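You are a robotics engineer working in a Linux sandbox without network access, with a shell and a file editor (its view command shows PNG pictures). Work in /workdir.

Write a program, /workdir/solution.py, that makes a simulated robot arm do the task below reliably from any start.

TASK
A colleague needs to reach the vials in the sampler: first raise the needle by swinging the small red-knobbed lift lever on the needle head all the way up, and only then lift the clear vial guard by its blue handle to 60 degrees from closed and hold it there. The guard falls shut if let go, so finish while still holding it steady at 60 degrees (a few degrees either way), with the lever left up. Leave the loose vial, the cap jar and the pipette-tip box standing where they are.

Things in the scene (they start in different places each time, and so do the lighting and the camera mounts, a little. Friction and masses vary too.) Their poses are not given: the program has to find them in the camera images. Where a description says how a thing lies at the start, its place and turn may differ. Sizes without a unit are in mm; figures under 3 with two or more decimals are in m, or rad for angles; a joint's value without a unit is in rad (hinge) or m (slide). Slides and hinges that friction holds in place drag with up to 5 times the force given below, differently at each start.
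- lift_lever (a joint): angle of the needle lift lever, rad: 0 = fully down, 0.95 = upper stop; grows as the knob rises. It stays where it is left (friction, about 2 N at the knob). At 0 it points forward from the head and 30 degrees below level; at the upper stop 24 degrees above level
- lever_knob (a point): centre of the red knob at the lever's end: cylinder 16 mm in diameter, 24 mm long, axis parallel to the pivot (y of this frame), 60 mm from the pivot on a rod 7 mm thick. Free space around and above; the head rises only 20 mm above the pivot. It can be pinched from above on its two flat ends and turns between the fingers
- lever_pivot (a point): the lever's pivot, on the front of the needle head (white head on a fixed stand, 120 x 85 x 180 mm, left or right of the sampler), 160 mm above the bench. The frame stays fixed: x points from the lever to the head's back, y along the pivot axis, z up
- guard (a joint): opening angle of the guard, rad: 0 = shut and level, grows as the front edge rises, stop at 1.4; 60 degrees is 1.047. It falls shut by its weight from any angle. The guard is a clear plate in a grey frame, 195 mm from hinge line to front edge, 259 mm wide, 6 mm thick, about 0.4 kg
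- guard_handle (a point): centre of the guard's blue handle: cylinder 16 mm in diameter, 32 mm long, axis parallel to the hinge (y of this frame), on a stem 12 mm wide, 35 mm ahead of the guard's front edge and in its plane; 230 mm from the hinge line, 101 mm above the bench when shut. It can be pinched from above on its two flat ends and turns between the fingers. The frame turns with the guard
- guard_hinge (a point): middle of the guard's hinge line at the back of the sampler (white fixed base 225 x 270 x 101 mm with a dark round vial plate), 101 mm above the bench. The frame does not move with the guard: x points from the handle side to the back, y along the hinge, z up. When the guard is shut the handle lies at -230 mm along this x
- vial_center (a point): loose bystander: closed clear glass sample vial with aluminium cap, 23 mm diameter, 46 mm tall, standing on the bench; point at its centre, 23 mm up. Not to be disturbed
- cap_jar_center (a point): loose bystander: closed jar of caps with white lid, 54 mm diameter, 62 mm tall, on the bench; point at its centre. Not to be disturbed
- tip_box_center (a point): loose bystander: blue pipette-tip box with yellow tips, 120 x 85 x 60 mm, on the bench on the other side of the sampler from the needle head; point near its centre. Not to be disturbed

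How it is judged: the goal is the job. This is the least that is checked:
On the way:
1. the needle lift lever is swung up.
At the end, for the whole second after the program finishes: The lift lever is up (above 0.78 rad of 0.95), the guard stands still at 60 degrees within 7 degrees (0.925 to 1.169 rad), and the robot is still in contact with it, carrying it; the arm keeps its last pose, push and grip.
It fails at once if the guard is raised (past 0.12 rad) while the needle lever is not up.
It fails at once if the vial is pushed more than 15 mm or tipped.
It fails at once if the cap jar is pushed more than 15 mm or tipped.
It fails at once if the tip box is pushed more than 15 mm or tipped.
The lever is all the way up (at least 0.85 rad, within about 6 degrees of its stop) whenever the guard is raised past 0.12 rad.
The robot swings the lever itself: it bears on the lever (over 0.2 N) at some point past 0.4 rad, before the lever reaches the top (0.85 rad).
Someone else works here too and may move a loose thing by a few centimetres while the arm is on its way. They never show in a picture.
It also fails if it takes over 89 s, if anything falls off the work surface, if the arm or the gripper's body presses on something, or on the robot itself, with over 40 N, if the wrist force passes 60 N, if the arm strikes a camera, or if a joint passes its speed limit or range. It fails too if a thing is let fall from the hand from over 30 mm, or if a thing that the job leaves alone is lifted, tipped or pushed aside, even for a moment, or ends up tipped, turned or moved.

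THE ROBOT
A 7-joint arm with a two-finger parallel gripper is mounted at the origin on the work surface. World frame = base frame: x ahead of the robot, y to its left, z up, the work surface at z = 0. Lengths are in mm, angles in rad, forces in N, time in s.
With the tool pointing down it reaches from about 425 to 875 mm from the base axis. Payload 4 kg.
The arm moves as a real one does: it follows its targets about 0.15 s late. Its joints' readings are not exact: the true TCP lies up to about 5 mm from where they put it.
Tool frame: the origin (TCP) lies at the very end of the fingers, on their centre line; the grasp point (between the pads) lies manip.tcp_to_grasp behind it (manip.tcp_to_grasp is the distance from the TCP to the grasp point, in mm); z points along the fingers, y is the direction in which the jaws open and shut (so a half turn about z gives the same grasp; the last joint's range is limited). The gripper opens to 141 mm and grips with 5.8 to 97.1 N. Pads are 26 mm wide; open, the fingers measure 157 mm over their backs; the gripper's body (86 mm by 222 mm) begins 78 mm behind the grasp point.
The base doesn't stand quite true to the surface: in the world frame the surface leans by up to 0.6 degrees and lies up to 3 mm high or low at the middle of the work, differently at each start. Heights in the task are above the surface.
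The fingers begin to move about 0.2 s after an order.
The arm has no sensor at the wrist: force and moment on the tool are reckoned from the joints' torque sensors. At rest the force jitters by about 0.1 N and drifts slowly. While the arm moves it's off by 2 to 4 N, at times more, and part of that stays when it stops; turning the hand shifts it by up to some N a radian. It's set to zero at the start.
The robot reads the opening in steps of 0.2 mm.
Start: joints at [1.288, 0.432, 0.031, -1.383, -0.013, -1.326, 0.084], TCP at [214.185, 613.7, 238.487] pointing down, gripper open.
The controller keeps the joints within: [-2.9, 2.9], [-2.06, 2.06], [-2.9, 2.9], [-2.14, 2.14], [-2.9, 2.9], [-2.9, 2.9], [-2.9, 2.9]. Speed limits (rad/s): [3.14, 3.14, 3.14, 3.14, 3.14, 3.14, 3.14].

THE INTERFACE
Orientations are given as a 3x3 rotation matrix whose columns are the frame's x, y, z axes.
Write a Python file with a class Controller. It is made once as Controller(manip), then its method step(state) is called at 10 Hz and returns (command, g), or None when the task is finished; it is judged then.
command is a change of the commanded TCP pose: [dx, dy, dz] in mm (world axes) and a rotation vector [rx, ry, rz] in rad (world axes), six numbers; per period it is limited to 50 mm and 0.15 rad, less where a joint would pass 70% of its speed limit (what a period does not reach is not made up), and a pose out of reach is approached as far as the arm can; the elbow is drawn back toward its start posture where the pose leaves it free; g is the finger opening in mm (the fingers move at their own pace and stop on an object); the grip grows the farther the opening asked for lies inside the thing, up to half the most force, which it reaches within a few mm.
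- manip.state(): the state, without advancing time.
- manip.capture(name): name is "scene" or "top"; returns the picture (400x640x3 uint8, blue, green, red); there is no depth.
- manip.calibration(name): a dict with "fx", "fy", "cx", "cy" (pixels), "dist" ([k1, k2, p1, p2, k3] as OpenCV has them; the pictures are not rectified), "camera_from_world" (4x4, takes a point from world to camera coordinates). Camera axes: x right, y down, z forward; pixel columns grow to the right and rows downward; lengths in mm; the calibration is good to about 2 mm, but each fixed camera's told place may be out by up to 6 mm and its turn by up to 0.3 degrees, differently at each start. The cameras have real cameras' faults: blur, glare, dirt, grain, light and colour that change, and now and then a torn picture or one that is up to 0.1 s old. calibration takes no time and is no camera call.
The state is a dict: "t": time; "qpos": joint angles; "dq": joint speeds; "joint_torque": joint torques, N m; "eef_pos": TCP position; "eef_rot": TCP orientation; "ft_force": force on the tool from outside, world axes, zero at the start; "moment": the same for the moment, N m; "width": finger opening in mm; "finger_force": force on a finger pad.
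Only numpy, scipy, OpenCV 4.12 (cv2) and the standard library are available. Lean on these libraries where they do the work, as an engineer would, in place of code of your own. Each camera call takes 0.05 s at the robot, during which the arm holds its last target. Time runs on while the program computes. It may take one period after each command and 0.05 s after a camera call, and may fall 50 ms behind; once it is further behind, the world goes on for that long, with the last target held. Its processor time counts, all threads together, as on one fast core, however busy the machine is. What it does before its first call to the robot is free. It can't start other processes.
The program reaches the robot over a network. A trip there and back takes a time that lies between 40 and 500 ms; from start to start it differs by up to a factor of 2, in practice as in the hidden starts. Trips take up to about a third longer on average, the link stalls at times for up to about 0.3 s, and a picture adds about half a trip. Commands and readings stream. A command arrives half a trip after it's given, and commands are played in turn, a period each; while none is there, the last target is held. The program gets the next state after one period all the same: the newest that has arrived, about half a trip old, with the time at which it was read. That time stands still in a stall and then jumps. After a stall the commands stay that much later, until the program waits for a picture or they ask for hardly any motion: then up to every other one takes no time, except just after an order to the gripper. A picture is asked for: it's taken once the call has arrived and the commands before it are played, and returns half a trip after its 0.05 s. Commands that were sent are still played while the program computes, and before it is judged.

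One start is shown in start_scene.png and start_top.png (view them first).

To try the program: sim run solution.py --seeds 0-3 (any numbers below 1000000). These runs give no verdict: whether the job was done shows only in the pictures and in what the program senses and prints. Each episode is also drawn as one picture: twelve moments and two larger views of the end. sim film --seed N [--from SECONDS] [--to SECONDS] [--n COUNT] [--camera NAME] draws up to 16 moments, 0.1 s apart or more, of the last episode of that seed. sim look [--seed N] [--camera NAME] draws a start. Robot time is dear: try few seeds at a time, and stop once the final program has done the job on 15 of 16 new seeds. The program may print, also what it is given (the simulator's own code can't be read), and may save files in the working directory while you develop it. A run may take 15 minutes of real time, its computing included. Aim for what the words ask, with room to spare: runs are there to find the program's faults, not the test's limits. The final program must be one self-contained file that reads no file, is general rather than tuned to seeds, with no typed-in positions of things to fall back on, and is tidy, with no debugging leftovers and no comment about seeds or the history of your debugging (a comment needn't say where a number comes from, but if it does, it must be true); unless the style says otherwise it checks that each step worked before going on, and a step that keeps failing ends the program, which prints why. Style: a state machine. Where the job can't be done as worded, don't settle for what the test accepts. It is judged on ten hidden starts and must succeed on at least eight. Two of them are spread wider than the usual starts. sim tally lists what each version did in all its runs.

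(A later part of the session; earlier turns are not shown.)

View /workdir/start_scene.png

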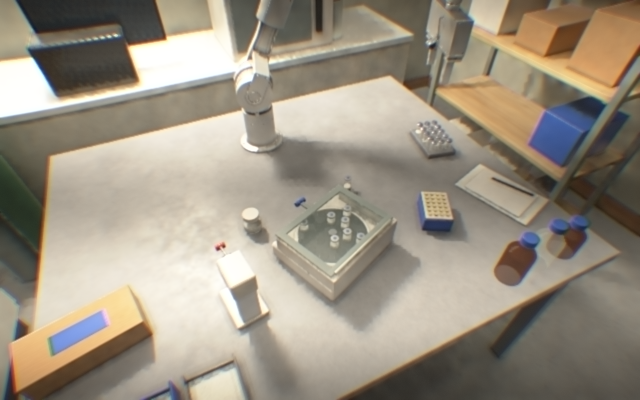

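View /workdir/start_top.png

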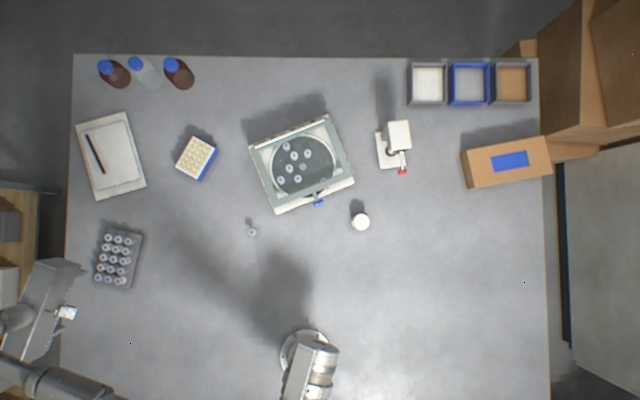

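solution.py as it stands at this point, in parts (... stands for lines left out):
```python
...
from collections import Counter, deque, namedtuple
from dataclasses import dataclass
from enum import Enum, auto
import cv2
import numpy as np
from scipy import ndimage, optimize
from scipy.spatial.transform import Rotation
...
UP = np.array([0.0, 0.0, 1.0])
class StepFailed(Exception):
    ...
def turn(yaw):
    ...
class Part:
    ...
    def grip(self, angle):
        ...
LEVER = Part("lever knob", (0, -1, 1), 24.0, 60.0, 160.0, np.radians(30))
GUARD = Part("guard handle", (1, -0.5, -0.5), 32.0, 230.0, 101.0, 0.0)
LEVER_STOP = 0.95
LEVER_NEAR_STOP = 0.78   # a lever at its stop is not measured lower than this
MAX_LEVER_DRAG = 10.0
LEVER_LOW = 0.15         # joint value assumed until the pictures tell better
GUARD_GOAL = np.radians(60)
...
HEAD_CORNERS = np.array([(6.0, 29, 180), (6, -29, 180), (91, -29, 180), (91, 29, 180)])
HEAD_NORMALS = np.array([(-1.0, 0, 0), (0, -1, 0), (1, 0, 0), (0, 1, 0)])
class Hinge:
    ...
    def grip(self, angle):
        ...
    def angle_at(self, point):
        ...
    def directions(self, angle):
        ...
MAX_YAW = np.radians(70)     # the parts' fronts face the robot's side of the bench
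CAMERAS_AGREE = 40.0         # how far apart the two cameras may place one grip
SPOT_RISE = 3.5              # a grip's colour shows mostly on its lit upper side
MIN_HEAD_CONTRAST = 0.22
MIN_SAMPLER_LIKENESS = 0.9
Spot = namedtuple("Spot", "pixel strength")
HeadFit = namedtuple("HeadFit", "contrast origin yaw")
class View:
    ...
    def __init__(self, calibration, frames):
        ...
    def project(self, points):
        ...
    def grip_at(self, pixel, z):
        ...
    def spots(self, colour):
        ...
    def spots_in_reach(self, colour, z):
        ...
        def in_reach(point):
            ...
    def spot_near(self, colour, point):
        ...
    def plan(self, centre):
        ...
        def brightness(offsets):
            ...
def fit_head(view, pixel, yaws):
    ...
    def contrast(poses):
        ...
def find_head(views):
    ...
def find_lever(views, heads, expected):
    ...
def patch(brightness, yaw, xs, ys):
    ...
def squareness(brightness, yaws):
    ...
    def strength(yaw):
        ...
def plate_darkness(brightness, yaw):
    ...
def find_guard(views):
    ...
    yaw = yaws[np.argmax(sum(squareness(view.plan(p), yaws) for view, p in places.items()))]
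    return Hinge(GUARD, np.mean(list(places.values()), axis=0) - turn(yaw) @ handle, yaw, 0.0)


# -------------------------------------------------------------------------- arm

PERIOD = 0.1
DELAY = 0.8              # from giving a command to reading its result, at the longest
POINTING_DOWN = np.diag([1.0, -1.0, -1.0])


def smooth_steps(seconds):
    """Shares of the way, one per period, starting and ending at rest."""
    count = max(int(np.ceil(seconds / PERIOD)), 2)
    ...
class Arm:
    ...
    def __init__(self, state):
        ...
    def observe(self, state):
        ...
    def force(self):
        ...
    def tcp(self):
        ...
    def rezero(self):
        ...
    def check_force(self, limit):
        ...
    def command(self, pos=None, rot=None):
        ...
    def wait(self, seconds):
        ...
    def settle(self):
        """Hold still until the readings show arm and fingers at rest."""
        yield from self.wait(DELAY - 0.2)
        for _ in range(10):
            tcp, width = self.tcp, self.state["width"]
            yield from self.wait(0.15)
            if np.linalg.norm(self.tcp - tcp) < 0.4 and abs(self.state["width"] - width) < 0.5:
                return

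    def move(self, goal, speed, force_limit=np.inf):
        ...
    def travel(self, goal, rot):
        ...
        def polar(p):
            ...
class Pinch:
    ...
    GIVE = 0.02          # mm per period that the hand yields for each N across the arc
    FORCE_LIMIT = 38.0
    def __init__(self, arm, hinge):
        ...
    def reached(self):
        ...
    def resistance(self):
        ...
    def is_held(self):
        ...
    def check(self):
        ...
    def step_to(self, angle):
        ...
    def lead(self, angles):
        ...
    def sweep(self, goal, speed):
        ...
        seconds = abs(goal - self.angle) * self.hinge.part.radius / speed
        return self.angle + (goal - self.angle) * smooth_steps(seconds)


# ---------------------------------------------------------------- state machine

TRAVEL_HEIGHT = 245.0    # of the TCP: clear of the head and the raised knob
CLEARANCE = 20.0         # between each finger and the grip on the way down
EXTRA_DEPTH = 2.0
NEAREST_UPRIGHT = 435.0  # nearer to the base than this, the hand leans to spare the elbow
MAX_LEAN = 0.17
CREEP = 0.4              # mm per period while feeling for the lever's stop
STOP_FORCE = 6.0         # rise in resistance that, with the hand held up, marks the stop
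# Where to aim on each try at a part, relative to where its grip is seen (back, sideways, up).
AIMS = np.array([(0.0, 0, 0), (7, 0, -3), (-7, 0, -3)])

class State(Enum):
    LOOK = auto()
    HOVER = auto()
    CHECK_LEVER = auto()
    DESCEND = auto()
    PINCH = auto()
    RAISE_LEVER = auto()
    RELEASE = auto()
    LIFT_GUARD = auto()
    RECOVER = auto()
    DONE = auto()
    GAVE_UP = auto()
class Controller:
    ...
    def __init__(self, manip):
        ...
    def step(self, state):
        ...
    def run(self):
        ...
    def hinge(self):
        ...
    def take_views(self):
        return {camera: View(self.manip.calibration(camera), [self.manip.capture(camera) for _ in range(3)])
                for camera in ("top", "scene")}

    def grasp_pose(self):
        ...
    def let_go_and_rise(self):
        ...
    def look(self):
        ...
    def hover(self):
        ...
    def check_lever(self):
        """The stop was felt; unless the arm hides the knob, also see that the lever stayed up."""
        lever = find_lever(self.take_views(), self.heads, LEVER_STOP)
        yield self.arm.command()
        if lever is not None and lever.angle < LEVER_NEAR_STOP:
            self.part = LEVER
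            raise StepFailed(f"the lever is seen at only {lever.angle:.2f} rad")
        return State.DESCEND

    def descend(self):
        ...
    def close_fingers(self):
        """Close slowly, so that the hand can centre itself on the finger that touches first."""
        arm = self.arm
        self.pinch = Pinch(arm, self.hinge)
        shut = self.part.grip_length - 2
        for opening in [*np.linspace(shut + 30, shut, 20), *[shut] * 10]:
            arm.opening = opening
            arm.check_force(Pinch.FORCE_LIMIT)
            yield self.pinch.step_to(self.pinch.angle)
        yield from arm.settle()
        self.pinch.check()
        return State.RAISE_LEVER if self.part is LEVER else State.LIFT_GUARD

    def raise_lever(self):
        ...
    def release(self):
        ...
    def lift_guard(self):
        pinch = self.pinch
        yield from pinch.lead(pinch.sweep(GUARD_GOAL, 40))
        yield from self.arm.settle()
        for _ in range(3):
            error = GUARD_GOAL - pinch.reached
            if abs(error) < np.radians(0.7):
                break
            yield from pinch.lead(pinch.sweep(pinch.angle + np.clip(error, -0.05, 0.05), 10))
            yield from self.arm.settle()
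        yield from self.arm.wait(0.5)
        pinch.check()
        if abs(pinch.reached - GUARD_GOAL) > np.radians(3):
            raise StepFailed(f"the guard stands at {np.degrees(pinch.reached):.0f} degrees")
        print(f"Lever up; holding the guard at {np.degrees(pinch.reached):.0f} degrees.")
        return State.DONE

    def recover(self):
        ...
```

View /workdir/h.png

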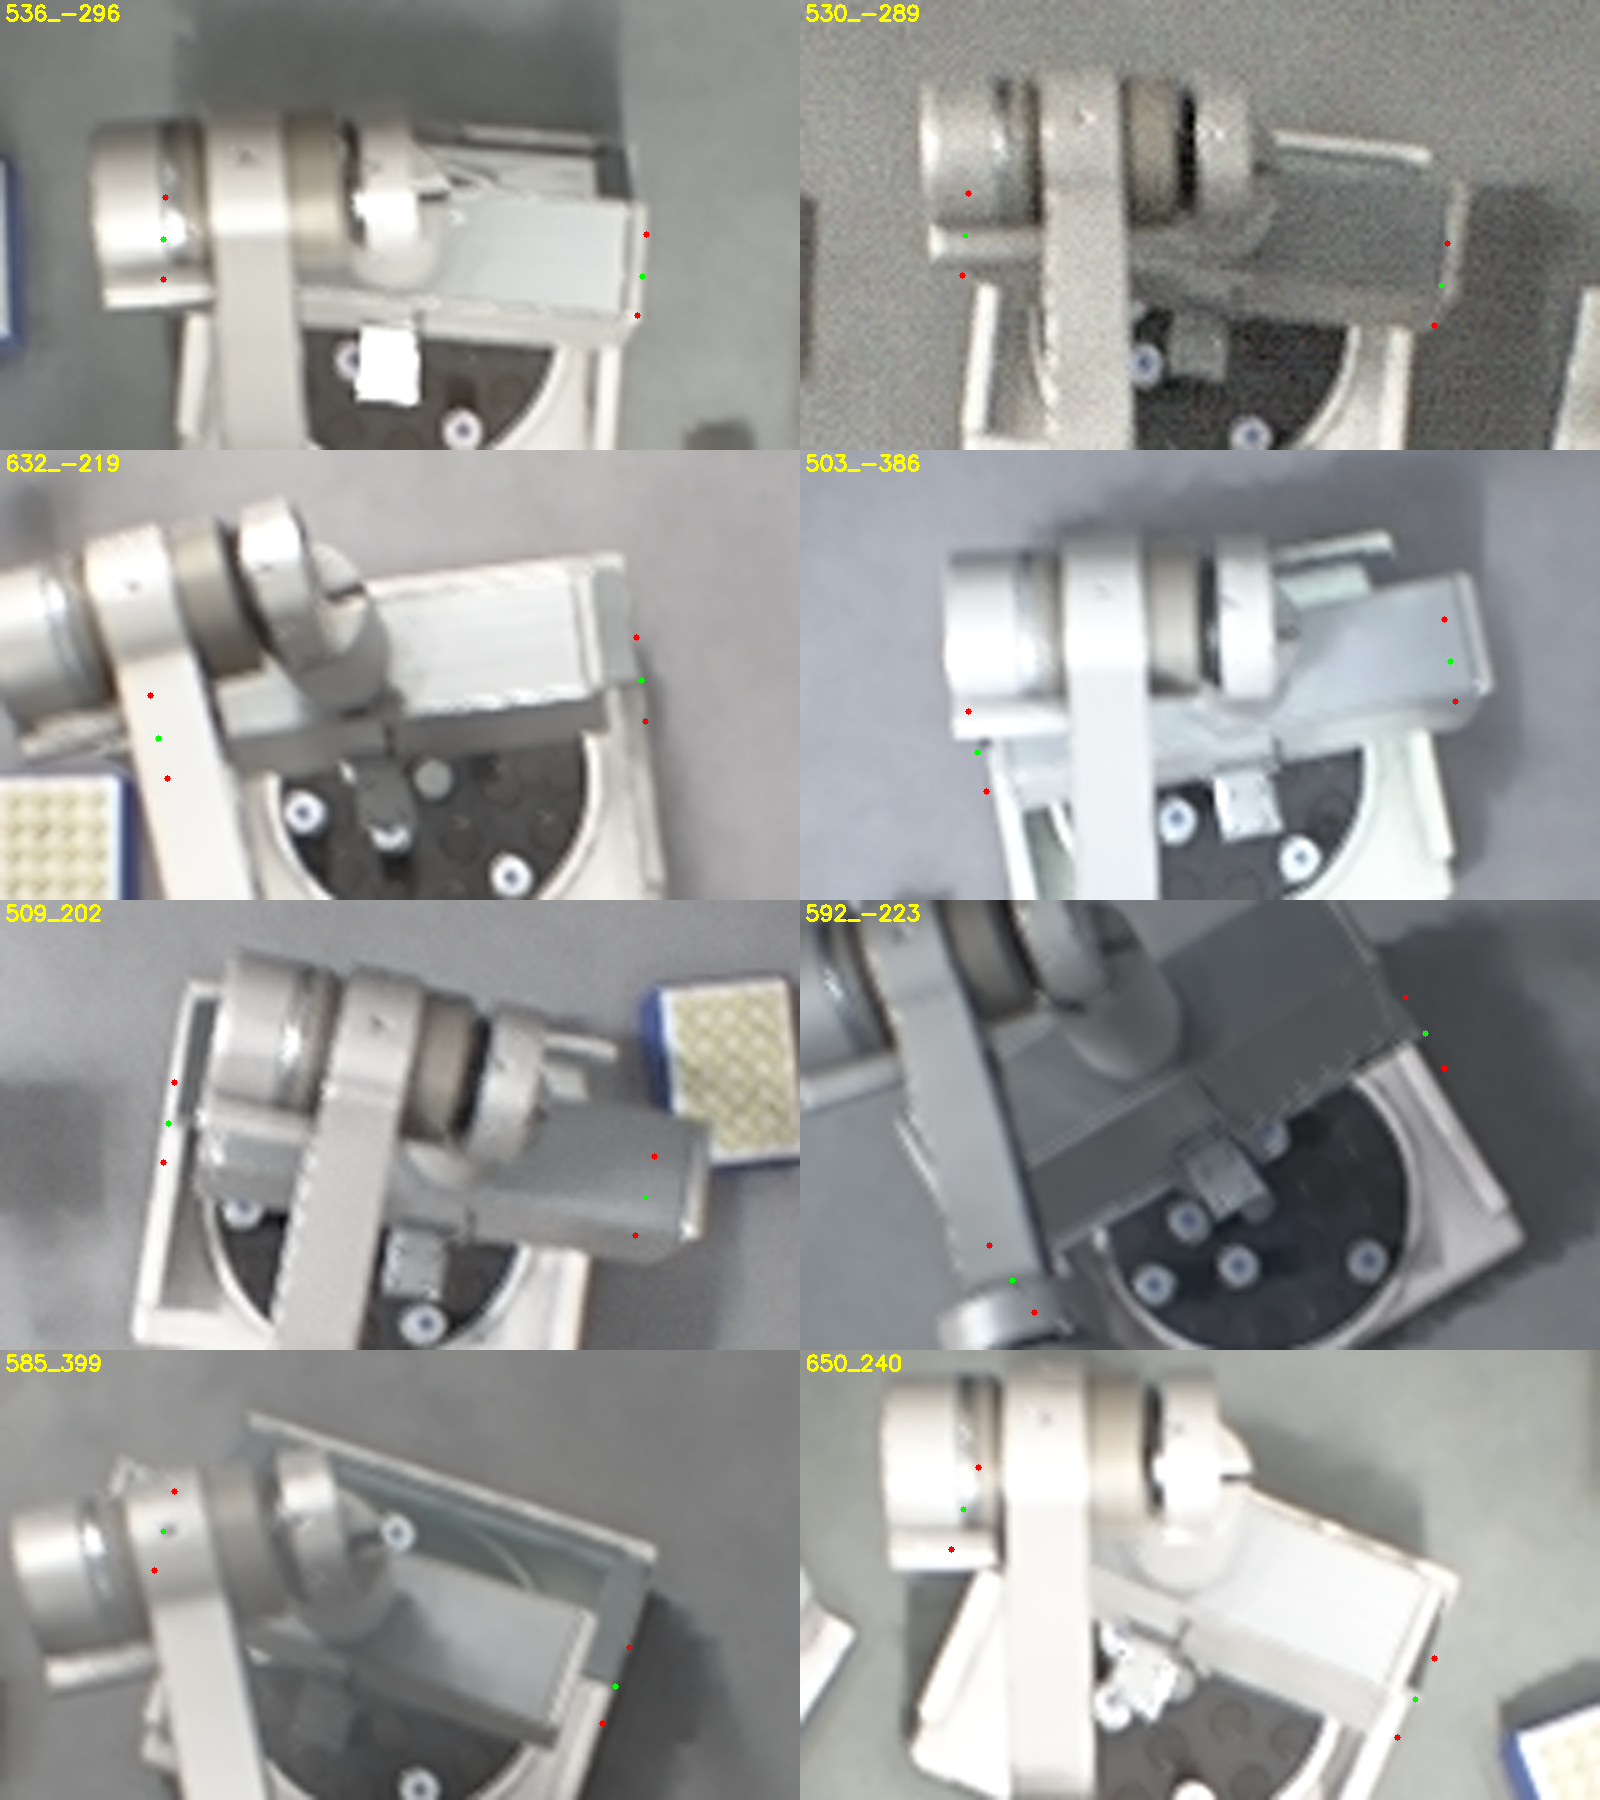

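```bash
cd /workdir; python3 - <<'E'
s=open('solution.py').read()
def rep(a,b):
    global s
    assert a in s,a
    s=s.replace(a,b)
rep("CLEARANCE = 20.0","CLEARANCE = 24.0")
rep("np.linspace(shut + 30, shut, 20)","np.linspace(shut + 36, shut, 24)")
rep("DELAY = 0.8              # from giving a command to reading its result, at the longest","DELAY = 0.6              # about the time from giving a command to reading its result")
rep("self.wait(DELAY - 0.2)","self.wait(DELAY)")
rep('''        if lever is not None and lever.angle < LEVER_NEAR_STOP:
            self.part = LEVER
            raise StepFailed(f"the lever is seen at only {lever.angle:.2f} rad")
''','''        if lever is None:
            print("Lever's stop felt; the knob is hidden from both cameras.")
        elif lever.angle >= LEVER_NEAR_STOP:
            print(f"Lever's stop felt; the lever is seen at {lever.angle:.2f} rad.")
        else:
            self.part = LEVER
            raise StepFailed(f"the lever is seen at only {lever.angle:.2f} rad")
''')
rep("Lever up; holding","Holding")
rep("EXTRA_DEPTH = 2.0\n","EXTRA_DEPTH = 2.0        # the grip sits this much higher on the pads than the grasp point\n")
rep('''        return {camera: View(self.manip.calibration(camera), [self.manip.capture(camera) for _ in range(3)])
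''','''        manip = self.manip
        return {camera: View(manip.calibration(camera), [manip.capture(camera) for _ in range(3)])
''')
open('solution.py','w').write(s)
E
cat solution.py; python3 -m pyflakes solution.py 2>&1 | head
```

```text
"""Raise the needle lift lever, then lift the vial guard to 60 degrees and hold it.

Both parts are found in the two fixed cameras: a coloured spot proposes the grip,
and the housing behind it confirms it and gives the direction of the hinge. Each
grip is pinched from above on its flat ends and led round its hinge, with the
hand giving way to forces across the arc.

Lengths are in mm, angles in rad, forces in N, times in s.
"""
from collections import Counter, deque, namedtuple
from dataclasses import dataclass
from enum import Enum, auto

import cv2
import numpy as np
from scipy import ndimage, optimize
from scipy.spatial.transform import Rotation

cv2.setNumThreads(1)

UP = np.array([0.0, 0.0, 1.0])


class StepFailed(Exception):
    """A step's check did not pass; the message says why."""


def turn(yaw):
    return Rotation.from_euler("z", yaw).as_matrix()


# ---------------------------------------------------------------- the two parts

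@dataclass(frozen=True)
class Part:
    """A hinged part, in its axis frame: x to the back, y along the axis, z from the bench."""
    name: str
    colour: tuple        # weights on log blue, green, red that make the grip stand out
    grip_length: float
    radius: float        # axis to grip
    axis_height: float
    level: float         # joint value at which the grip is level with the axis

    def grip(self, angle):
        rise = angle - self.level
        return np.array([-self.radius * np.cos(rise), 0.0,
                         self.axis_height + self.radius * np.sin(rise)])


LEVER = Part("lever knob", (0, -1, 1), 24.0, 60.0, 160.0, np.radians(30))
GUARD = Part("guard handle", (1, -0.5, -0.5), 32.0, 230.0, 101.0, 0.0)
LEVER_STOP = 0.95
LEVER_NEAR_STOP = 0.78   # a lever at its stop is not measured lower than this
MAX_LEVER_DRAG = 10.0
LEVER_LOW = 0.15         # joint value assumed until the pictures tell better
GUARD_GOAL = np.radians(60)

# The head's top face in the lever's axis frame, measured in rectified pictures.
HEAD_CORNERS = np.array([(6.0, 29, 180), (6, -29, 180), (91, -29, 180), (91, 29, 180)])
HEAD_NORMALS = np.array([(-1.0, 0, 0), (0, -1, 0), (1, 0, 0), (0, 1, 0)])


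@dataclass
class Hinge:
    """A part placed in the world: the bench point under its axis, its yaw and its joint value."""
    part: Part
    origin: np.ndarray
    yaw: float
    angle: float

    def grip(self, angle):
        return self.origin + turn(self.yaw) @ self.part.grip(angle)

    def angle_at(self, point):
        """The joint value that brings the grip nearest to the point."""
        x, _, z = (point - self.origin) @ turn(self.yaw)
        return np.arctan2(z - self.part.axis_height, -x) + self.part.level

    def directions(self, angle):
        """Unit vectors at the grip, as rows: toward the axis, along the axis, along the arc."""
        return Rotation.from_euler("ZY", [self.yaw, angle - self.part.level]).as_matrix().T


# ----------------------------------------------------------------------- vision

MAX_YAW = np.radians(70)     # the parts' fronts face the robot's side of the bench
CAMERAS_AGREE = 40.0         # how far apart the two cameras may place one grip
SPOT_RISE = 3.5              # a grip's colour shows mostly on its lit upper side
MIN_HEAD_CONTRAST = 0.22
MIN_SAMPLER_LIKENESS = 0.9

Spot = namedtuple("Spot", "pixel strength")
HeadFit = namedtuple("HeadFit", "contrast origin yaw")


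class View:
    """One camera's picture with its calibration."""

    def __init__(self, calibration, frames):
        c = calibration
        self.matrix = np.array([[c["fx"], 0, c["cx"]], [0, c["fy"], c["cy"]], [0, 0, 1.0]])
        self.dist = np.asarray(c["dist"], float)
        pose = np.asarray(c["camera_from_world"], float)
        self.rot, self.shift = pose[:3, :3], pose[:3, 3]
        self.centre = -self.rot.T @ self.shift
        # The median drops grain and torn frames; the logarithm evens out the exposure.
        picture = np.median(frames, axis=0).astype(np.float32)
        self.log = np.log(cv2.GaussianBlur(picture, (0, 0), 0.7) + 20)

    def project(self, points):
        pixels, _ = cv2.projectPoints(np.reshape(points, (-1, 3)), cv2.Rodrigues(self.rot)[0],
                                      self.shift, self.matrix, self.dist)
        return pixels.reshape(np.shape(points)[:-1] + (2,))

    def grip_at(self, pixel, z):
        """Where a grip at height z lies if its spot is at this pixel."""
        xy = cv2.undistortPoints(np.reshape(pixel, (1, 1, 2)), self.matrix, self.dist)
        ray = self.rot.T @ np.append(xy, 1.0)
        return self.centre + ray * (z + SPOT_RISE - self.centre[2]) / ray[2] - SPOT_RISE * UP

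    def spots(self, colour):
        """The small, free-standing spots of a colour, strongest first."""
        tint = cv2.GaussianBlur(self.log @ np.float32(colour), (0, 0), 1.0)
        excess = cv2.morphologyEx(tint, cv2.MORPH_TOPHAT, np.ones((13, 13), np.uint8))
        excess = np.minimum(excess, tint - np.median(tint))
        is_peak = (excess == cv2.dilate(excess, np.ones((11, 11), np.uint8))) & (excess > 0.1)
        half = 10
        peaks = np.argwhere(is_peak[half:-half, half:-half]) + half
        for row, col in sorted(peaks, key=lambda peak: -excess[tuple(peak)]):
            window = excess[row - half:row + half + 1, col - half:col + half + 1]
            weight = window - 0.4 * excess[row, col]
            labels, _ = ndimage.label(weight > 0)
            blob = labels == labels[half, half]
            if blob[1:-1, 1:-1].sum() == blob.sum():
                centre = np.array(ndimage.center_of_mass(weight * blob))[::-1]
                yield Spot(centre + (col - half, row - half), excess[row, col])

    def spots_in_reach(self, colour, z):
        """The few strongest spots that lie ahead of the robot and about within its reach."""
        def in_reach(point):
            return point[0] > 100 and 300 < np.hypot(*point[:2]) < 900
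        return [spot for spot in self.spots(colour) if in_reach(self.grip_at(spot.pixel, z))][:4]

    def spot_near(self, colour, point):
        """The pixel of the strongest spot that can be the grip at `point`, or None."""
        return next((pixel for pixel, _ in self.spots(colour)
                     if np.linalg.norm(self.grip_at(pixel, point[2]) - point) < CAMERAS_AGREE), None)

    def plan(self, centre):
        """A function giving the log brightness at (x, y) offsets from a point, level with it."""
        reach, pitch = 320, 10
        ticks = np.arange(-reach, reach + 1.0, pitch)
        pixels = self.project(np.stack(np.meshgrid(ticks, ticks, [0.0], indexing="ij"), -1)[:, :, 0] + centre)

        def brightness(offsets):
            cell = np.moveaxis(offsets[..., :2] + reach, -1, 0) / pitch
            rows_cols = [ndimage.map_coordinates(pixels[..., i], cell, order=1) for i in (1, 0)]
            return ndimage.map_coordinates(self.log[..., 1], rows_cols, order=1, mode="nearest")
        return brightness


def fit_head(view, pixel, yaws):
    """Fit the head's bright top face behind a spot taken for the knob."""
    knob = LEVER.grip(LEVER_LOW)
    anchor = view.grip_at(pixel, knob[2])
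    brightness = view.plan(np.append(anchor[:2], HEAD_CORNERS[0, 2]))
    sides = np.linspace(HEAD_CORNERS, np.roll(HEAD_CORNERS, -1, 0), 16)[1:-1] - knob
    probes = np.stack([sides - 2 * HEAD_NORMALS, sides + 2 * HEAD_NORMALS])

    def contrast(poses):
        """Edge contrast for rows of (shift back, shift sideways, yaw in degrees)."""
        local = probes.reshape(1, -1, 3) + (poses * (1, 1, 0))[:, None]
        offsets = local @ turn(np.radians(poses[:, 2])).transpose(0, 2, 1)
        levels = brightness(offsets).reshape(-1, *probes.shape[:3]).mean(axis=2)
        return np.sqrt(np.maximum(levels[:, 0] - levels[:, 1], 0) + 0.002).mean(axis=1)

    grid = np.stack(np.meshgrid(np.arange(-18, 19, 3.0), [-3.0, 0, 3], np.degrees(yaws)), -1).reshape(-1, 3)
    start = grid[np.argmax(contrast(grid))]
    fit = optimize.minimize(
        lambda pose: -contrast(pose[None])[0], start, method="Nelder-Mead",
        options={"initial_simplex": start + 1.5 * np.eye(4, 3), "xatol": 0.05})
    yaw = np.radians(fit.x[2])
    return HeadFit(-fit.fun, anchor + turn(yaw) @ (fit.x * (1, 1, 0) - knob), yaw)


def find_head(views):
    """The needle head's pose as each camera that shows it well sees it."""
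    top, scene = views["top"], views["scene"]
    height = LEVER.grip(LEVER_LOW)[2]
    yaws = np.arange(-MAX_YAW, MAX_YAW, np.radians(2))
    fits = [(strength, fit_head(top, pixel, yaws))
            for pixel, strength in top.spots_in_reach(LEVER.colour, height)]
    _, best = max(fits, key=lambda f: f[0] * f[1].contrast, default=(0, None))
    if best is None or best.contrast < MIN_HEAD_CONTRAST:
        raise StepFailed("no red knob with the needle head behind it in the top picture")
    heads = {"top": best}
    knob = best.origin + turn(best.yaw) @ LEVER.grip(LEVER_LOW)
    pixel = scene.spot_near(LEVER.colour, knob)
    if pixel is not None:
        second = fit_head(scene, pixel, best.yaw + np.radians([-2, 0, 2]))
        if second.contrast > MIN_HEAD_CONTRAST and abs(second.yaw - best.yaw) < np.radians(6):
            heads["scene"] = second
    return heads


def find_lever(views, heads, expected):
    """Place the lever from the knob's spots; None if no camera shows the knob.

    The joint value comes from where the knob lies relative to the head in the same
    camera, which cancels that camera's calibration error.
    """
    angles = np.linspace(0, LEVER_STOP + 0.1, 106)
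    arc = np.array([LEVER.grip(angle) for angle in angles])
    cost = (3 * (angles - expected)) ** 2
    seen = {}
    for camera, head in heads.items():
        for pixel, _ in views[camera].spots(LEVER.colour):
            places = views[camera].grip_at(pixel, arc[:, 2:])
            miss = ((places - head.origin) @ turn(head.yaw) - arc) * (1, 0.5, 0)
            if np.linalg.norm(miss, axis=1).min() < 7:
                cost += np.sum(miss ** 2, axis=1)
                seen[camera] = places
                break
    if not seen:
        return None
    best = np.argmin(cost)
    place = np.mean([places[best] for places in seen.values()], axis=0)
    yaw = np.mean([head.yaw for head in heads.values()])
    return Hinge(LEVER, place - turn(yaw) @ arc[best], yaw, angles[best])


def patch(brightness, yaw, xs, ys):
    """Brightness on a grid turned by yaw."""
    return brightness(np.stack(np.meshgrid(xs, ys, indexing="ij"), -1) @ turn(yaw)[:2, :2].T)


def squareness(brightness, yaws):
    """For each yaw, the strength of the long edges behind the handle that run square to it."""
    def strength(yaw):
        sampler = patch(brightness, yaw, np.arange(10, 255, 2.5), np.arange(-145, 146, 2.5))
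        return sum(np.sum(np.diff(sampler.mean(axis)) ** 2) for axis in (0, 1))
    return np.array([strength(yaw) for yaw in yaws])


def plate_darkness(brightness, yaw):
    """How much darker the vial plate is than the white rim beside the handle's stem."""
    plate = patch(brightness, yaw, np.arange(75, 170, 5.0), np.arange(-55, 56, 5.0))
    rim = patch(brightness, yaw, np.arange(14, 35, 4.0), np.r_[-120:-49:5.0, 50:121:5.0])
    return np.median(rim.max(axis=0)) - np.median(plate)


def find_guard(views):
    """Place the shut guard from the handle's spots and the sampler's edges."""
    top, scene = views["top"], views["scene"]
    handle = GUARD.grip(0.0)
    yaws = np.arange(-MAX_YAW, MAX_YAW, np.radians(1.5))
    candidates = []
    for pixel, strength in top.spots_in_reach(GUARD.colour, handle[2]):
        place = top.grip_at(pixel, handle[2])
        brightness = top.plan(place)
        edges = squareness(brightness, yaws)
        darkness = np.array([plate_darkness(brightness, yaw) for yaw in yaws])
        likeness = np.minimum(edges / np.median(edges), 6) * np.clip(darkness + 0.25, 0, 0.6)
        candidates.append((strength ** 2 * likeness.max(), likeness.max(), place,
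                           yaws[np.argmax(edges * likeness)]))
    _, likeness, place, yaw = max(candidates, key=lambda c: c[0], default=(0, 0, None, None))
    if likeness < MIN_SAMPLER_LIKENESS:
        raise StepFailed("no blue handle with the sampler behind it in the top picture")
    places = {top: place}
    pixel = scene.spot_near(GUARD.colour, place)
    if pixel is not None:
        places[scene] = scene.grip_at(pixel, handle[2])
    yaws = yaw + np.radians(np.arange(-2.5, 2.6, 0.25))
    yaw = yaws[np.argmax(sum(squareness(view.plan(p), yaws) for view, p in places.items()))]
    return Hinge(GUARD, np.mean(list(places.values()), axis=0) - turn(yaw) @ handle, yaw, 0.0)


# -------------------------------------------------------------------------- arm

PERIOD = 0.1
DELAY = 0.6              # about the time from giving a command to reading its result
POINTING_DOWN = np.diag([1.0, -1.0, -1.0])


def smooth_steps(seconds):
    """Shares of the way, one per period, starting and ending at rest."""
    count = max(int(np.ceil(seconds / PERIOD)), 2)
    return (1 - np.cos(np.pi * np.arange(1, count + 1) / count)) / 2


class Arm:
    """Keeps the commanded pose and offers motions as generators of (command, opening)."""

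    def __init__(self, state):
        self.pos, self.rot = np.array(state["eef_pos"]), np.array(state["eef_rot"])
        self.opening = state["width"]
        self.state = state
        self.forces = deque(maxlen=3)
        self.zero = np.zeros(3)

    def observe(self, state):
        self.state = state
        self.forces.append(state["ft_force"])

    @property
    def force(self):
        return np.mean(self.forces, axis=0) - self.zero

    @property
    def tcp(self):
        return np.array(self.state["eef_pos"])

    def rezero(self):
        """At rest and touching nothing: drop the offsets of force and position that have built up."""
        self.zero = np.mean(self.forces, axis=0)
        self.pos = self.tcp

    def check_force(self, limit):
        force = np.linalg.norm(self.force)
        if force > limit:
            raise StepFailed(f"unexpected force of {force:.0f} N on the hand")

    def command(self, pos=None, rot=None):
        pos = self.pos if pos is None else pos
        rot = self.rot if rot is None else rot
        change = np.concatenate([pos - self.pos, Rotation.from_matrix(rot @ self.rot.T).as_rotvec()])
        self.pos, self.rot = pos, rot
        return change, float(self.opening)

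    def wait(self, seconds):
        """Hold still for that long by the readings' clock, which stops while the link stalls."""
        until = self.state["t"] + seconds
        while self.state["t"] < until:
            yield self.command()

    def settle(self):
        """Hold still until the readings show arm and fingers at rest."""
        yield from self.wait(DELAY)
        for _ in range(10):
            tcp, width = self.tcp, self.state["width"]
            yield from self.wait(0.15)
            if np.linalg.norm(self.tcp - tcp) < 0.4 and abs(self.state["width"] - width) < 0.5:
                return

    def move(self, goal, speed, force_limit=np.inf):
        """Go straight to the goal."""
        start = self.pos
        for share in smooth_steps(np.linalg.norm(goal - start) / speed):
            self.check_force(force_limit)
            yield self.command(start + share * (goal - start))

    def travel(self, goal, rot):
        """Go to the pose on an arc round the base, which keeps the hand within reach."""
        def polar(p):
            return np.array([np.hypot(p[0], p[1]), np.arctan2(p[1], p[0]), p[2]])
        start, end, first = polar(self.pos), polar(goal), self.rot
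        rotation = Rotation.from_matrix(rot @ first.T).as_rotvec()
        length = np.linalg.norm((end - start) * (1, max(start[0], end[0]), 1))
        for share in smooth_steps(max(length / 280, np.linalg.norm(rotation) / 0.6)):
            radius, bearing, z = start + share * (end - start)
            yield self.command(np.array([radius * np.cos(bearing), radius * np.sin(bearing), z]),
                               Rotation.from_rotvec(share * rotation).as_matrix() @ first)


class Pinch:
    """A grip held between the fingers, to be led round its hinge."""

    GIVE = 0.02          # mm per period that the hand yields for each N across the arc
    FORCE_LIMIT = 38.0

    def __init__(self, arm, hinge):
        self.arm, self.hinge = arm, hinge
        self.angle = hinge.angle                               # as commanded
        self.tcp_from_grip = arm.tcp - hinge.grip(hinge.angle)

    @property
    def reached(self):
        """The joint value by the arm's readings."""
        return self.hinge.angle_at(self.arm.tcp - self.tcp_from_grip)

    @property
    def resistance(self):
        """The force against opening."""
        return -self.arm.force @ self.hinge.directions(self.angle)[2]

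    @property
    def is_held(self):
        state = self.arm.state
        return abs(state["width"] - self.hinge.part.grip_length) < 3 and state["finger_force"] > 10

    def check(self):
        if not self.is_held:
            raise StepFailed(f"the {self.hinge.part.name} is not between the fingers")

    def step_to(self, angle):
        """The command that leads the grip to this joint value."""
        across = self.hinge.directions(angle)[:2]
        give = self.GIVE * across.T @ across @ self.arm.force
        shift = self.hinge.grip(angle) - self.hinge.grip(self.angle)
        self.angle = angle
        return self.arm.command(self.arm.pos + shift + give)

    def lead(self, angles):
        """Lead the grip through the joint values, one per period, watching hold and force."""
        for angle in angles:
            self.check()
            self.arm.check_force(self.FORCE_LIMIT)
            yield self.step_to(angle)

    def sweep(self, goal, speed):
        """Joint values from the commanded one to the goal, at a mean speed of the grip."""
        seconds = abs(goal - self.angle) * self.hinge.part.radius / speed
        return self.angle + (goal - self.angle) * smooth_steps(seconds)


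# ---------------------------------------------------------------- state machine

TRAVEL_HEIGHT = 245.0    # of the TCP: clear of the head and the raised knob
CLEARANCE = 24.0         # between each finger and the grip on the way down
EXTRA_DEPTH = 2.0        # the grip sits this much higher on the pads than the grasp point
NEAREST_UPRIGHT = 435.0  # nearer to the base than this, the hand leans to spare the elbow
MAX_LEAN = 0.17
CREEP = 0.4              # mm per period while feeling for the lever's stop
STOP_FORCE = 6.0         # rise in resistance that, with the hand held up, marks the stop
# Where to aim on each try at a part, relative to where its grip is seen (back, sideways, up).
AIMS = np.array([(0.0, 0, 0), (7, 0, -3), (-7, 0, -3)])


class State(Enum):
    LOOK = auto()
    HOVER = auto()
    CHECK_LEVER = auto()
    DESCEND = auto()
    PINCH = auto()
    RAISE_LEVER = auto()
    RELEASE = auto()
    LIFT_GUARD = auto()
    RECOVER = auto()
    DONE = auto()
    GAVE_UP = auto()


class Controller:
    """LOOK, HOVER, DESCEND, PINCH, RAISE_LEVER, RELEASE for the lever, then
    HOVER, CHECK_LEVER, DESCEND, PINCH, LIFT_GUARD for the guard.

    Each state's method yields commands and returns the next state. A failed check
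    leads to RECOVER and from there back to LOOK, until the tries are used up.
    """

    def __init__(self, manip):
        self.manip = manip
        self.arm = self.home = None
        self.heads = None
        self.hinges = {}
        self.part = LEVER
        self.pinch = None
        self.failures = Counter()
        self.handlers = {
            State.LOOK: self.look, State.HOVER: self.hover, State.CHECK_LEVER: self.check_lever,
            State.DESCEND: self.descend, State.PINCH: self.close_fingers,
            State.RAISE_LEVER: self.raise_lever, State.RELEASE: self.release,
            State.LIFT_GUARD: self.lift_guard, State.RECOVER: self.recover}
        self.state = State.LOOK
        self.commands = self.run()

    def step(self, state):
        if self.arm is None:
            self.arm = Arm(state)
            self.home = self.arm.pos, self.arm.rot
        self.arm.observe(state)
        return next(self.commands, None)

    def run(self):
        while self.state in self.handlers:
            try:
                self.state = yield from self.handlers[self.state]()
            except StepFailed as failure:
                print(f"{self.state.name} failed: {failure}")
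                self.failures["finding the parts" if self.state is State.LOOK else self.part.name] += 1
                self.state = State.RECOVER

    # Helpers

    @property
    def hinge(self):
        return self.hinges[self.part]

    def take_views(self):
        manip = self.manip
        return {camera: View(manip.calibration(camera), [manip.capture(camera) for _ in range(3)])
                for camera in ("top", "scene")}

    def grasp_pose(self):
        """TCP position and orientation for pinching the current part."""
        hinge = self.hinge
        grip = hinge.grip(hinge.angle) + turn(hinge.yaw) @ AIMS[self.failures[self.part.name]]
        lean = np.clip((NEAREST_UPRIGHT - np.hypot(*grip[:2])) / 350, 0, MAX_LEAN)
        rot = Rotation.from_euler("ZY", [hinge.yaw, lean]).as_matrix() @ POINTING_DOWN
        return grip + (self.manip.tcp_to_grasp + EXTRA_DEPTH) * rot[:, 2], rot

    def let_go_and_rise(self):
        arm = self.arm
        self.pinch = None
        arm.opening = self.part.grip_length + 2 * CLEARANCE
        yield from arm.settle()
        yield from arm.move(np.append(arm.pos[:2], TRAVEL_HEIGHT), 80)

    # States

    def look(self):
        views = self.take_views()
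        yield self.arm.command()
        if self.part is LEVER:
            self.heads = self.heads or find_head(views)
            self.hinges[LEVER] = find_lever(views, self.heads, LEVER_LOW)
            if self.hinges[LEVER] is None:
                raise StepFailed("the lever's knob is not on its arc in either picture")
        self.hinges[GUARD] = find_guard(views)
        return State.HOVER

    def hover(self):
        arm = self.arm
        goal, rot = self.grasp_pose()
        above = np.append(goal[:2], TRAVEL_HEIGHT)
        arm.opening = self.part.grip_length + 2 * CLEARANCE
        yield from arm.travel(above, rot)
        yield from arm.settle()
        arm.rezero()
        if np.linalg.norm(arm.tcp - above) > 20:
            raise StepFailed(f"the hand cannot get above the {self.part.name}")
        return State.DESCEND if self.part is LEVER else State.CHECK_LEVER

    def check_lever(self):
        """The stop was felt; unless the arm hides the knob, also see that the lever stayed up."""
        lever = find_lever(self.take_views(), self.heads, LEVER_STOP)
        yield self.arm.command()
        if lever is None:
            print("Lever's stop felt; the knob is hidden from both cameras.")
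        elif lever.angle >= LEVER_NEAR_STOP:
            print(f"Lever's stop felt; the lever is seen at {lever.angle:.2f} rad.")
        else:
            self.part = LEVER
            raise StepFailed(f"the lever is seen at only {lever.angle:.2f} rad")
        return State.DESCEND

    def descend(self):
        arm = self.arm
        goal, _ = self.grasp_pose()
        yield from arm.move(goal + 35 * UP, 80, force_limit=14)
        yield from arm.move(goal, 25, force_limit=12)
        yield from arm.settle()
        arm.check_force(10)
        if np.linalg.norm(arm.tcp - goal) > 6:
            raise StepFailed(f"the hand stopped short of the {self.part.name}")
        arm.rezero()
        return State.PINCH

    def close_fingers(self):
        """Close slowly, so that the hand can centre itself on the finger that touches first."""
        arm = self.arm
        self.pinch = Pinch(arm, self.hinge)
        shut = self.part.grip_length - 2
        for opening in [*np.linspace(shut + 36, shut, 24), *[shut] * 10]:
            arm.opening = opening
            arm.check_force(Pinch.FORCE_LIMIT)
            yield self.pinch.step_to(self.pinch.angle)
        yield from arm.settle()
        self.pinch.check()
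        return State.RAISE_LEVER if self.part is LEVER else State.LIFT_GUARD

    def raise_lever(self):
        """Swing most of the way, learning the lever's drag, then creep on until the stop is felt."""
        pinch = self.pinch
        drags = deque([MAX_LEVER_DRAG] * 20, maxlen=20)
        for command in pinch.lead(pinch.sweep(max(LEVER_STOP - 0.03, pinch.angle), 14)):
            drags.append(pinch.resistance)
            yield command
        at_stop = max(np.median(drags), 3.0) + STOP_FORCE
        recent = deque(maxlen=4)
        for command in pinch.lead(np.arange(pinch.angle, LEVER_STOP + 0.5, CREEP / LEVER.radius)):
            yield command
            recent.append(pinch.reached)
            if pinch.resistance > at_stop and np.ptp(recent) * LEVER.radius < 1.5 * CREEP:
                if pinch.reached < LEVER_NEAR_STOP:
                    raise StepFailed(f"the lever sticks at {pinch.reached:.2f} rad")
                return State.RELEASE
        raise StepFailed("the lever's stop was not felt")

    def release(self):
        yield from self.let_go_and_rise()
        if self.arm.state["width"] < LEVER.grip_length + CLEARANCE:
            raise StepFailed("the fingers did not open")
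        self.part = GUARD
        return State.HOVER

    def lift_guard(self):
        pinch = self.pinch
        yield from pinch.lead(pinch.sweep(GUARD_GOAL, 40))
        yield from self.arm.settle()
        for _ in range(3):
            error = GUARD_GOAL - pinch.reached
            if abs(error) < np.radians(0.7):
                break
            yield from pinch.lead(pinch.sweep(pinch.angle + np.clip(error, -0.05, 0.05), 10))
            yield from self.arm.settle()
        yield from self.arm.wait(0.5)
        pinch.check()
        if abs(pinch.reached - GUARD_GOAL) > np.radians(3):
            raise StepFailed(f"the guard stands at {np.degrees(pinch.reached):.0f} degrees")
        print(f"Holding the guard at {np.degrees(pinch.reached):.0f} degrees.")
        return State.DONE

    def recover(self):
        """Set the guard down if it is in hand, let go, and clear the cameras' view."""
        arm, pinch = self.arm, self.pinch
        if pinch is not None and self.part is GUARD and pinch.is_held:
            for angle in pinch.sweep(0.0, 50):
                yield pinch.step_to(angle)
            yield from arm.settle()
        yield from self.let_go_and_rise()
        (task, count), = self.failures.most_common(1)
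        if count >= len(AIMS):
            print(f"Giving up after {count} failed tries: {task}.")
            return State.GAVE_UP
        yield from arm.travel(*self.home)
        yield from arm.settle()
        return State.LOOK
```

```bash
cd /workdir; python3 - <<'E'
import pickle,glob,numpy as np
for f in glob.glob('runs/*.pkl'):
    L=pickle.load(open(f,'rb'))['log'][-7:];a=[l[4][1] for l in L];print(f,'guard motion over last 0.6 s: %.2f deg'%np.degrees(np.ptp(a)))
E
sim run solution.py --seeds 2000-2007
```

```text
runs/585_399.pkl guard motion over last 0.6 s: 0.03 deg
runs/632_-219.pkl guard motion over last 0.6 s: 0.01 deg
runs/536_-296.pkl guard motion over last 0.6 s: 0.01 deg
runs/503_-386.pkl guard motion over last 0.6 s: 0.04 deg
runs/592_-223.pkl guard motion over last 0.6 s: 0.01 deg
runs/509_202.pkl guard motion over last 0.6 s: 0.01 deg
runs/530_-289.pkl guard motion over last 0.6 s: 0.04 deg
runs/650_240.pkl guard motion over last 0.6 s: 0.01 deg
seed 2000: ran (45.58 s, 0.66 s of it while the program computed)
  peaks (forces smoothed over 0.04 s; joint_speed as a share of its limit): {'wrist_N': 23.85, 'joint_speed': 0.2}
  printed:
    Lever's stop felt; the lever is seen at 0.99 rad.
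    Holding the guard at 60 degrees.
seed 2001: ran (46.0 s, 0.27 s of it while the program computed)
  peaks (forces smoothed over 0.04 s; joint_speed as a share of its limit): {'wrist_N': 22.25, 'joint_speed': 0.2}
  printed:
    Lever's stop felt; the lever is seen at 0.93 rad.
    Holding the guard at 60 degrees.
seed 2002: ran (46.08 s, 0.12 s of it while the program computed)
  peaks (forces smoothed over 0.04 s; joint_speed as a share of its limit): {'wrist_N': 22.03, 'joint_speed': 0.2}
  printed:
    Lever's stop felt; the lever is seen at 1.00 rad.
    Holding the guard at 60 degrees.
seed 2003: ran (44.86 s, 0.14 s of it while the program computed)
  peaks (forces smoothed over 0.04 s; joint_speed as a share of its limit): {'wrist_N': 21.61, 'joint_speed': 0.28}
  printed:
    Lever's stop felt; the lever is seen at 0.96 rad.
    Holding the guard at 60 degrees.
seed 2004: ran (45.68 s, 0.06 s of it while the program computed)
  peaks (forces smoothed over 0.04 s; joint_speed as a share of its limit): {'wrist_N': 21.98, 'joint_speed': 0.2}
  printed:
    Lever's stop felt; the lever is seen at 0.92 rad.
    Holding the guard at 60 degrees.
seed 2005: ran (44.71 s, 0.15 s of it while the program computed)
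  peaks (forces smoothed over 0.04 s; joint_speed as a share of its limit): {'wrist_N': 24.73, 'joint_speed': 0.25}
  printed:
    Lever's stop felt; the lever is seen at 0.97 rad.
    Holding the guard at 60 degrees.
seed 2006: ran (43.7 s, 0.29 s of it while the program computed)
  peaks (forces smoothed over 0.04 s; joint_speed as a share of its limit): {'wrist_N': 21.41, 'joint_speed': 0.23}
  printed:
    Lever's stop felt; the lever is seen at 0.98 rad.
    Holding the guard at 60 degrees.
seed 2007: ran (44.0 s, 0.53 s of it while the program computed)
  peaks (forces smoothed over 0.04 s; joint_speed as a share of its limit): {'wrist_N': 21.59, 'joint_speed': 0.41}
  printed:
    Lever's stop felt; the lever is seen at 0.97 rad.
    Holding the guard at 60 degrees.
seed 2000 drawn, picture: /workdir/pics/film_29_2000.png
seed 2001 drawn, picture: /workdir/pics/film_29_2001.png
seed 2002 drawn, picture: /workdir/pics/film_29_2002.png
seed 2003 drawn, picture: /workdir/pics/film_29_2003.png
seed 2004 drawn, picture: /workdir/pics/film_29_2004.png
seed 2005 drawn, picture: /workdir/pics/film_29_2005.png
seed 2006 drawn, picture: /workdir/pics/film_29_2006.png
seed 2007 drawn, picture: /workdir/pics/film_29_2007.png
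8 run
```

```bash
cd /workdir; sim run solution.py --seeds 2008-2015 | grep -v drawn; python3 - <<'E'
import cv2,glob,numpy as np
fs=sorted(glob.glob('pics/film_*_20[01]?.png'),key=lambda f:f[-8:]);T=[]
for f in fs:
    im=cv2.imread(f);a=im[675:];t=np.hstack([a[90:300,140:470],a[60:340,740:1100][:, :][::1][:280][35:245]]);cv2.putText(t,f[-8:-4],(5,18),0,.6,(0,255,255),2);T.append(t)
for k,n in((0,'k'),(8,'h')):cv2.imwrite(n+'.png',np.vstack([np.hstack(T[i:i+2]) for i in range(k,k+8,2)]))
E
sim tally
```

View /workdir/k.png

View /workdir/h.png

```text
seed 2008: ran (45.75 s, 0.32 s of it while the program computed)
  peaks (forces smoothed over 0.04 s; joint_speed as a share of its limit): {'wrist_N': 24.29, 'joint_speed': 0.39}
  printed:
    Lever's stop felt; the lever is seen at 0.96 rad.
    Holding the guard at 60 degrees.
seed 2009: ran (47.93 s, 0.54 s of it while the program computed)
  peaks (forces smoothed over 0.04 s; joint_speed as a share of its limit): {'wrist_N': 27.05, 'joint_speed': 0.22}
  printed:
    Lever's stop felt; the lever is seen at 0.98 rad.
    Holding the guard at 61 degrees.
seed 2010: ran (43.08 s, 0.15 s of it while the program computed)
  peaks (forces smoothed over 0.04 s; joint_speed as a share of its limit): {'wrist_N': 25.89, 'joint_speed': 0.16}
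  printed:
    Lever's stop felt; the lever is seen at 0.90 rad.
    Holding the guard at 60 degrees.
seed 2011: ran (42.19 s, 0.07 s of it while the program computed)
  peaks (forces smoothed over 0.04 s; joint_speed as a share of its limit): {'wrist_N': 24.31, 'joint_speed': 0.18}
  printed:
    Lever's stop felt; the lever is seen at 0.96 rad.
    Holding the guard at 60 degrees.
seed 2012: ran (47.0 s, 0.24 s of it while the program computed)
  peaks (forces smoothed over 0.04 s; joint_speed as a share of its limit): {'wrist_N': 23.12, 'joint_speed': 0.23}
  printed:
    Lever's stop felt; the lever is seen at 0.97 rad.
    Holding the guard at 60 degrees.
seed 2013: ran (47.33 s, 0.23 s of it while the program computed)
  peaks (forces smoothed over 0.04 s; joint_speed as a share of its limit): {'wrist_N': 22.73, 'joint_speed': 0.21}
  printed:
    Lever's stop felt; the lever is seen at 1.00 rad.
    Holding the guard at 60 degrees.
seed 2014: ran (43.37 s, 0.14 s of it while the program computed)
  peaks (forces smoothed over 0.04 s; joint_speed as a share of its limit): {'wrist_N': 27.91, 'joint_speed': 0.17}
  printed:
    Lever's stop felt; the lever is seen at 0.94 rad.
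    Holding the guard at 60 degrees.
seed 2015: ran (43.59 s, 0.4 s of it while the program computed)
  peaks (forces smoothed over 0.04 s; joint_speed as a share of its limit): {'wrist_N': 26.66, 'joint_speed': 0.26}
  printed:
    Lever's stop felt; the lever is seen at 0.94 rad.
    Holding the guard at 60 degrees.
8 run
version 1, grab.py: 8 runs, on seeds 0-7; peak wrist force 1 N, highest fall 0 mm, largest shift of a thing to be left alone 0 mm
version 2, exp.py: 2 runs, on seeds 0,3; peak wrist force 14 N, highest fall 0 mm, largest shift of a thing to be left alone 0 mm
version 3, dev.py: 3 runs, on seeds 0,5-6; peak wrist force 38 N, highest fall 0 mm, largest shift of a thing to be left alone 0 mm
version 4, dev.py: 4 runs, on seeds 1-2,4,7; peak wrist force 24 N, highest fall 0 mm, largest shift of a thing to be left alone 0 mm
version 5, dev.py: 1 runs, on seeds 130; peak wrist force 22 N, highest fall 0 mm, largest shift of a thing to be left alone 0 mm
version 6, devA.py: 1 runs, on seeds 133; peak wrist force 28 N, highest fall 0 mm, largest shift of a thing to be left alone 0 mm
version 7, devB.py: 1 runs, on seeds 122; peak wrist force 23 N, highest fall 0 mm, largest shift of a thing to be left alone 0 mm
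version 8, devC.py: 1 runs, on seeds 119; peak wrist force 21 N, highest fall 0 mm, largest shift of a thing to be left alone 0 mm
version 9, solution.py as it stands: 16 runs, on seeds 2000-2015; peak wrist force 28 N, highest fall 0 mm, largest shift of a thing to be left alone 0 mm
```

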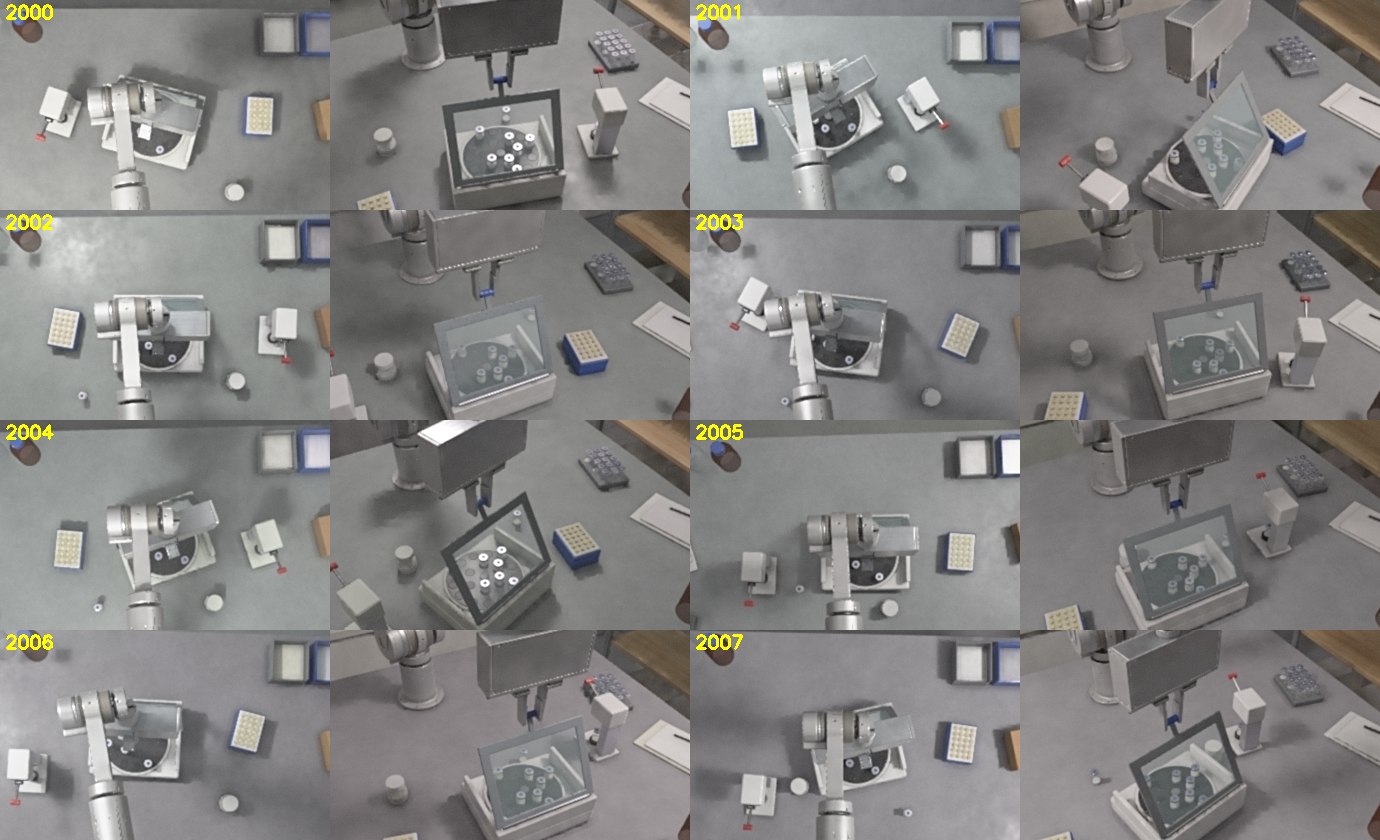

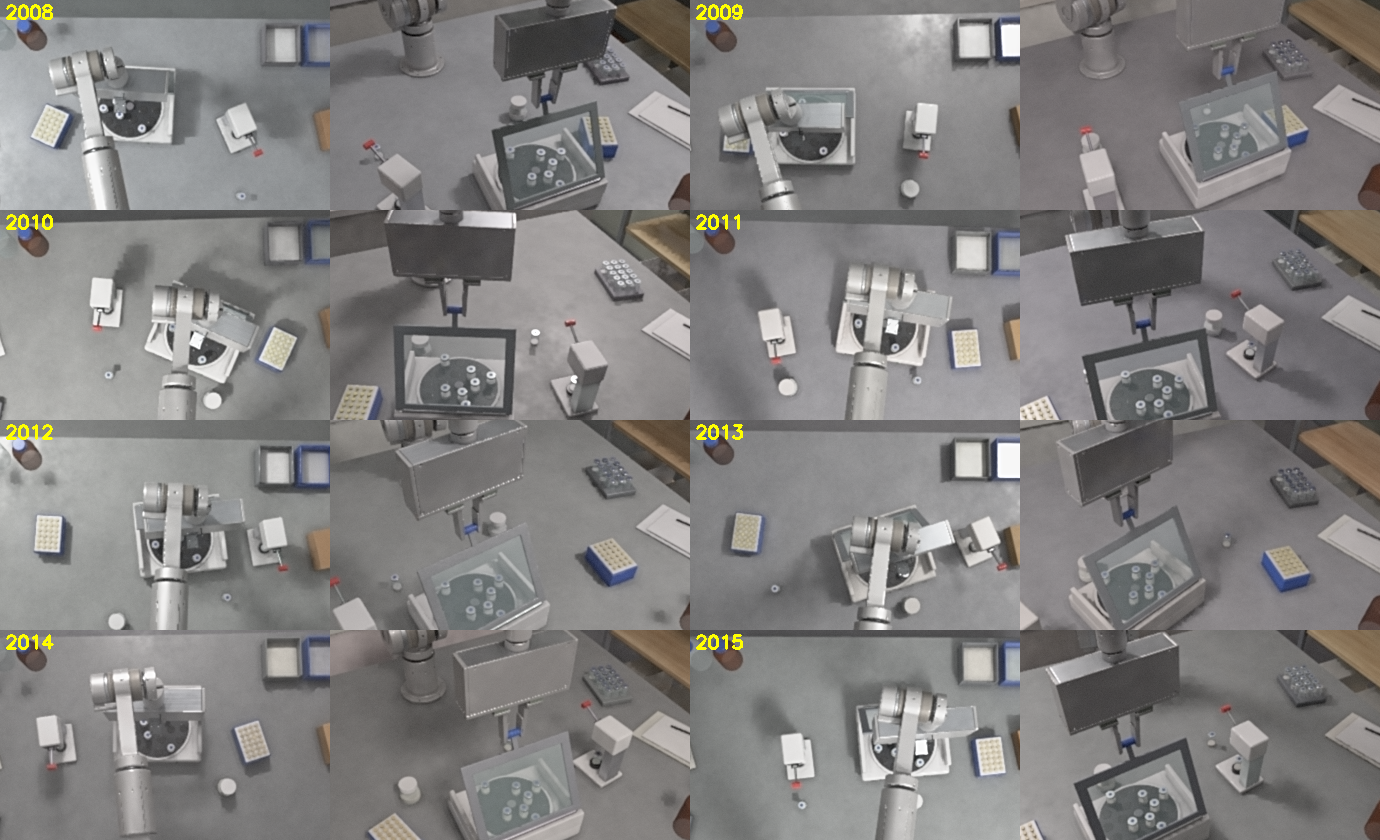

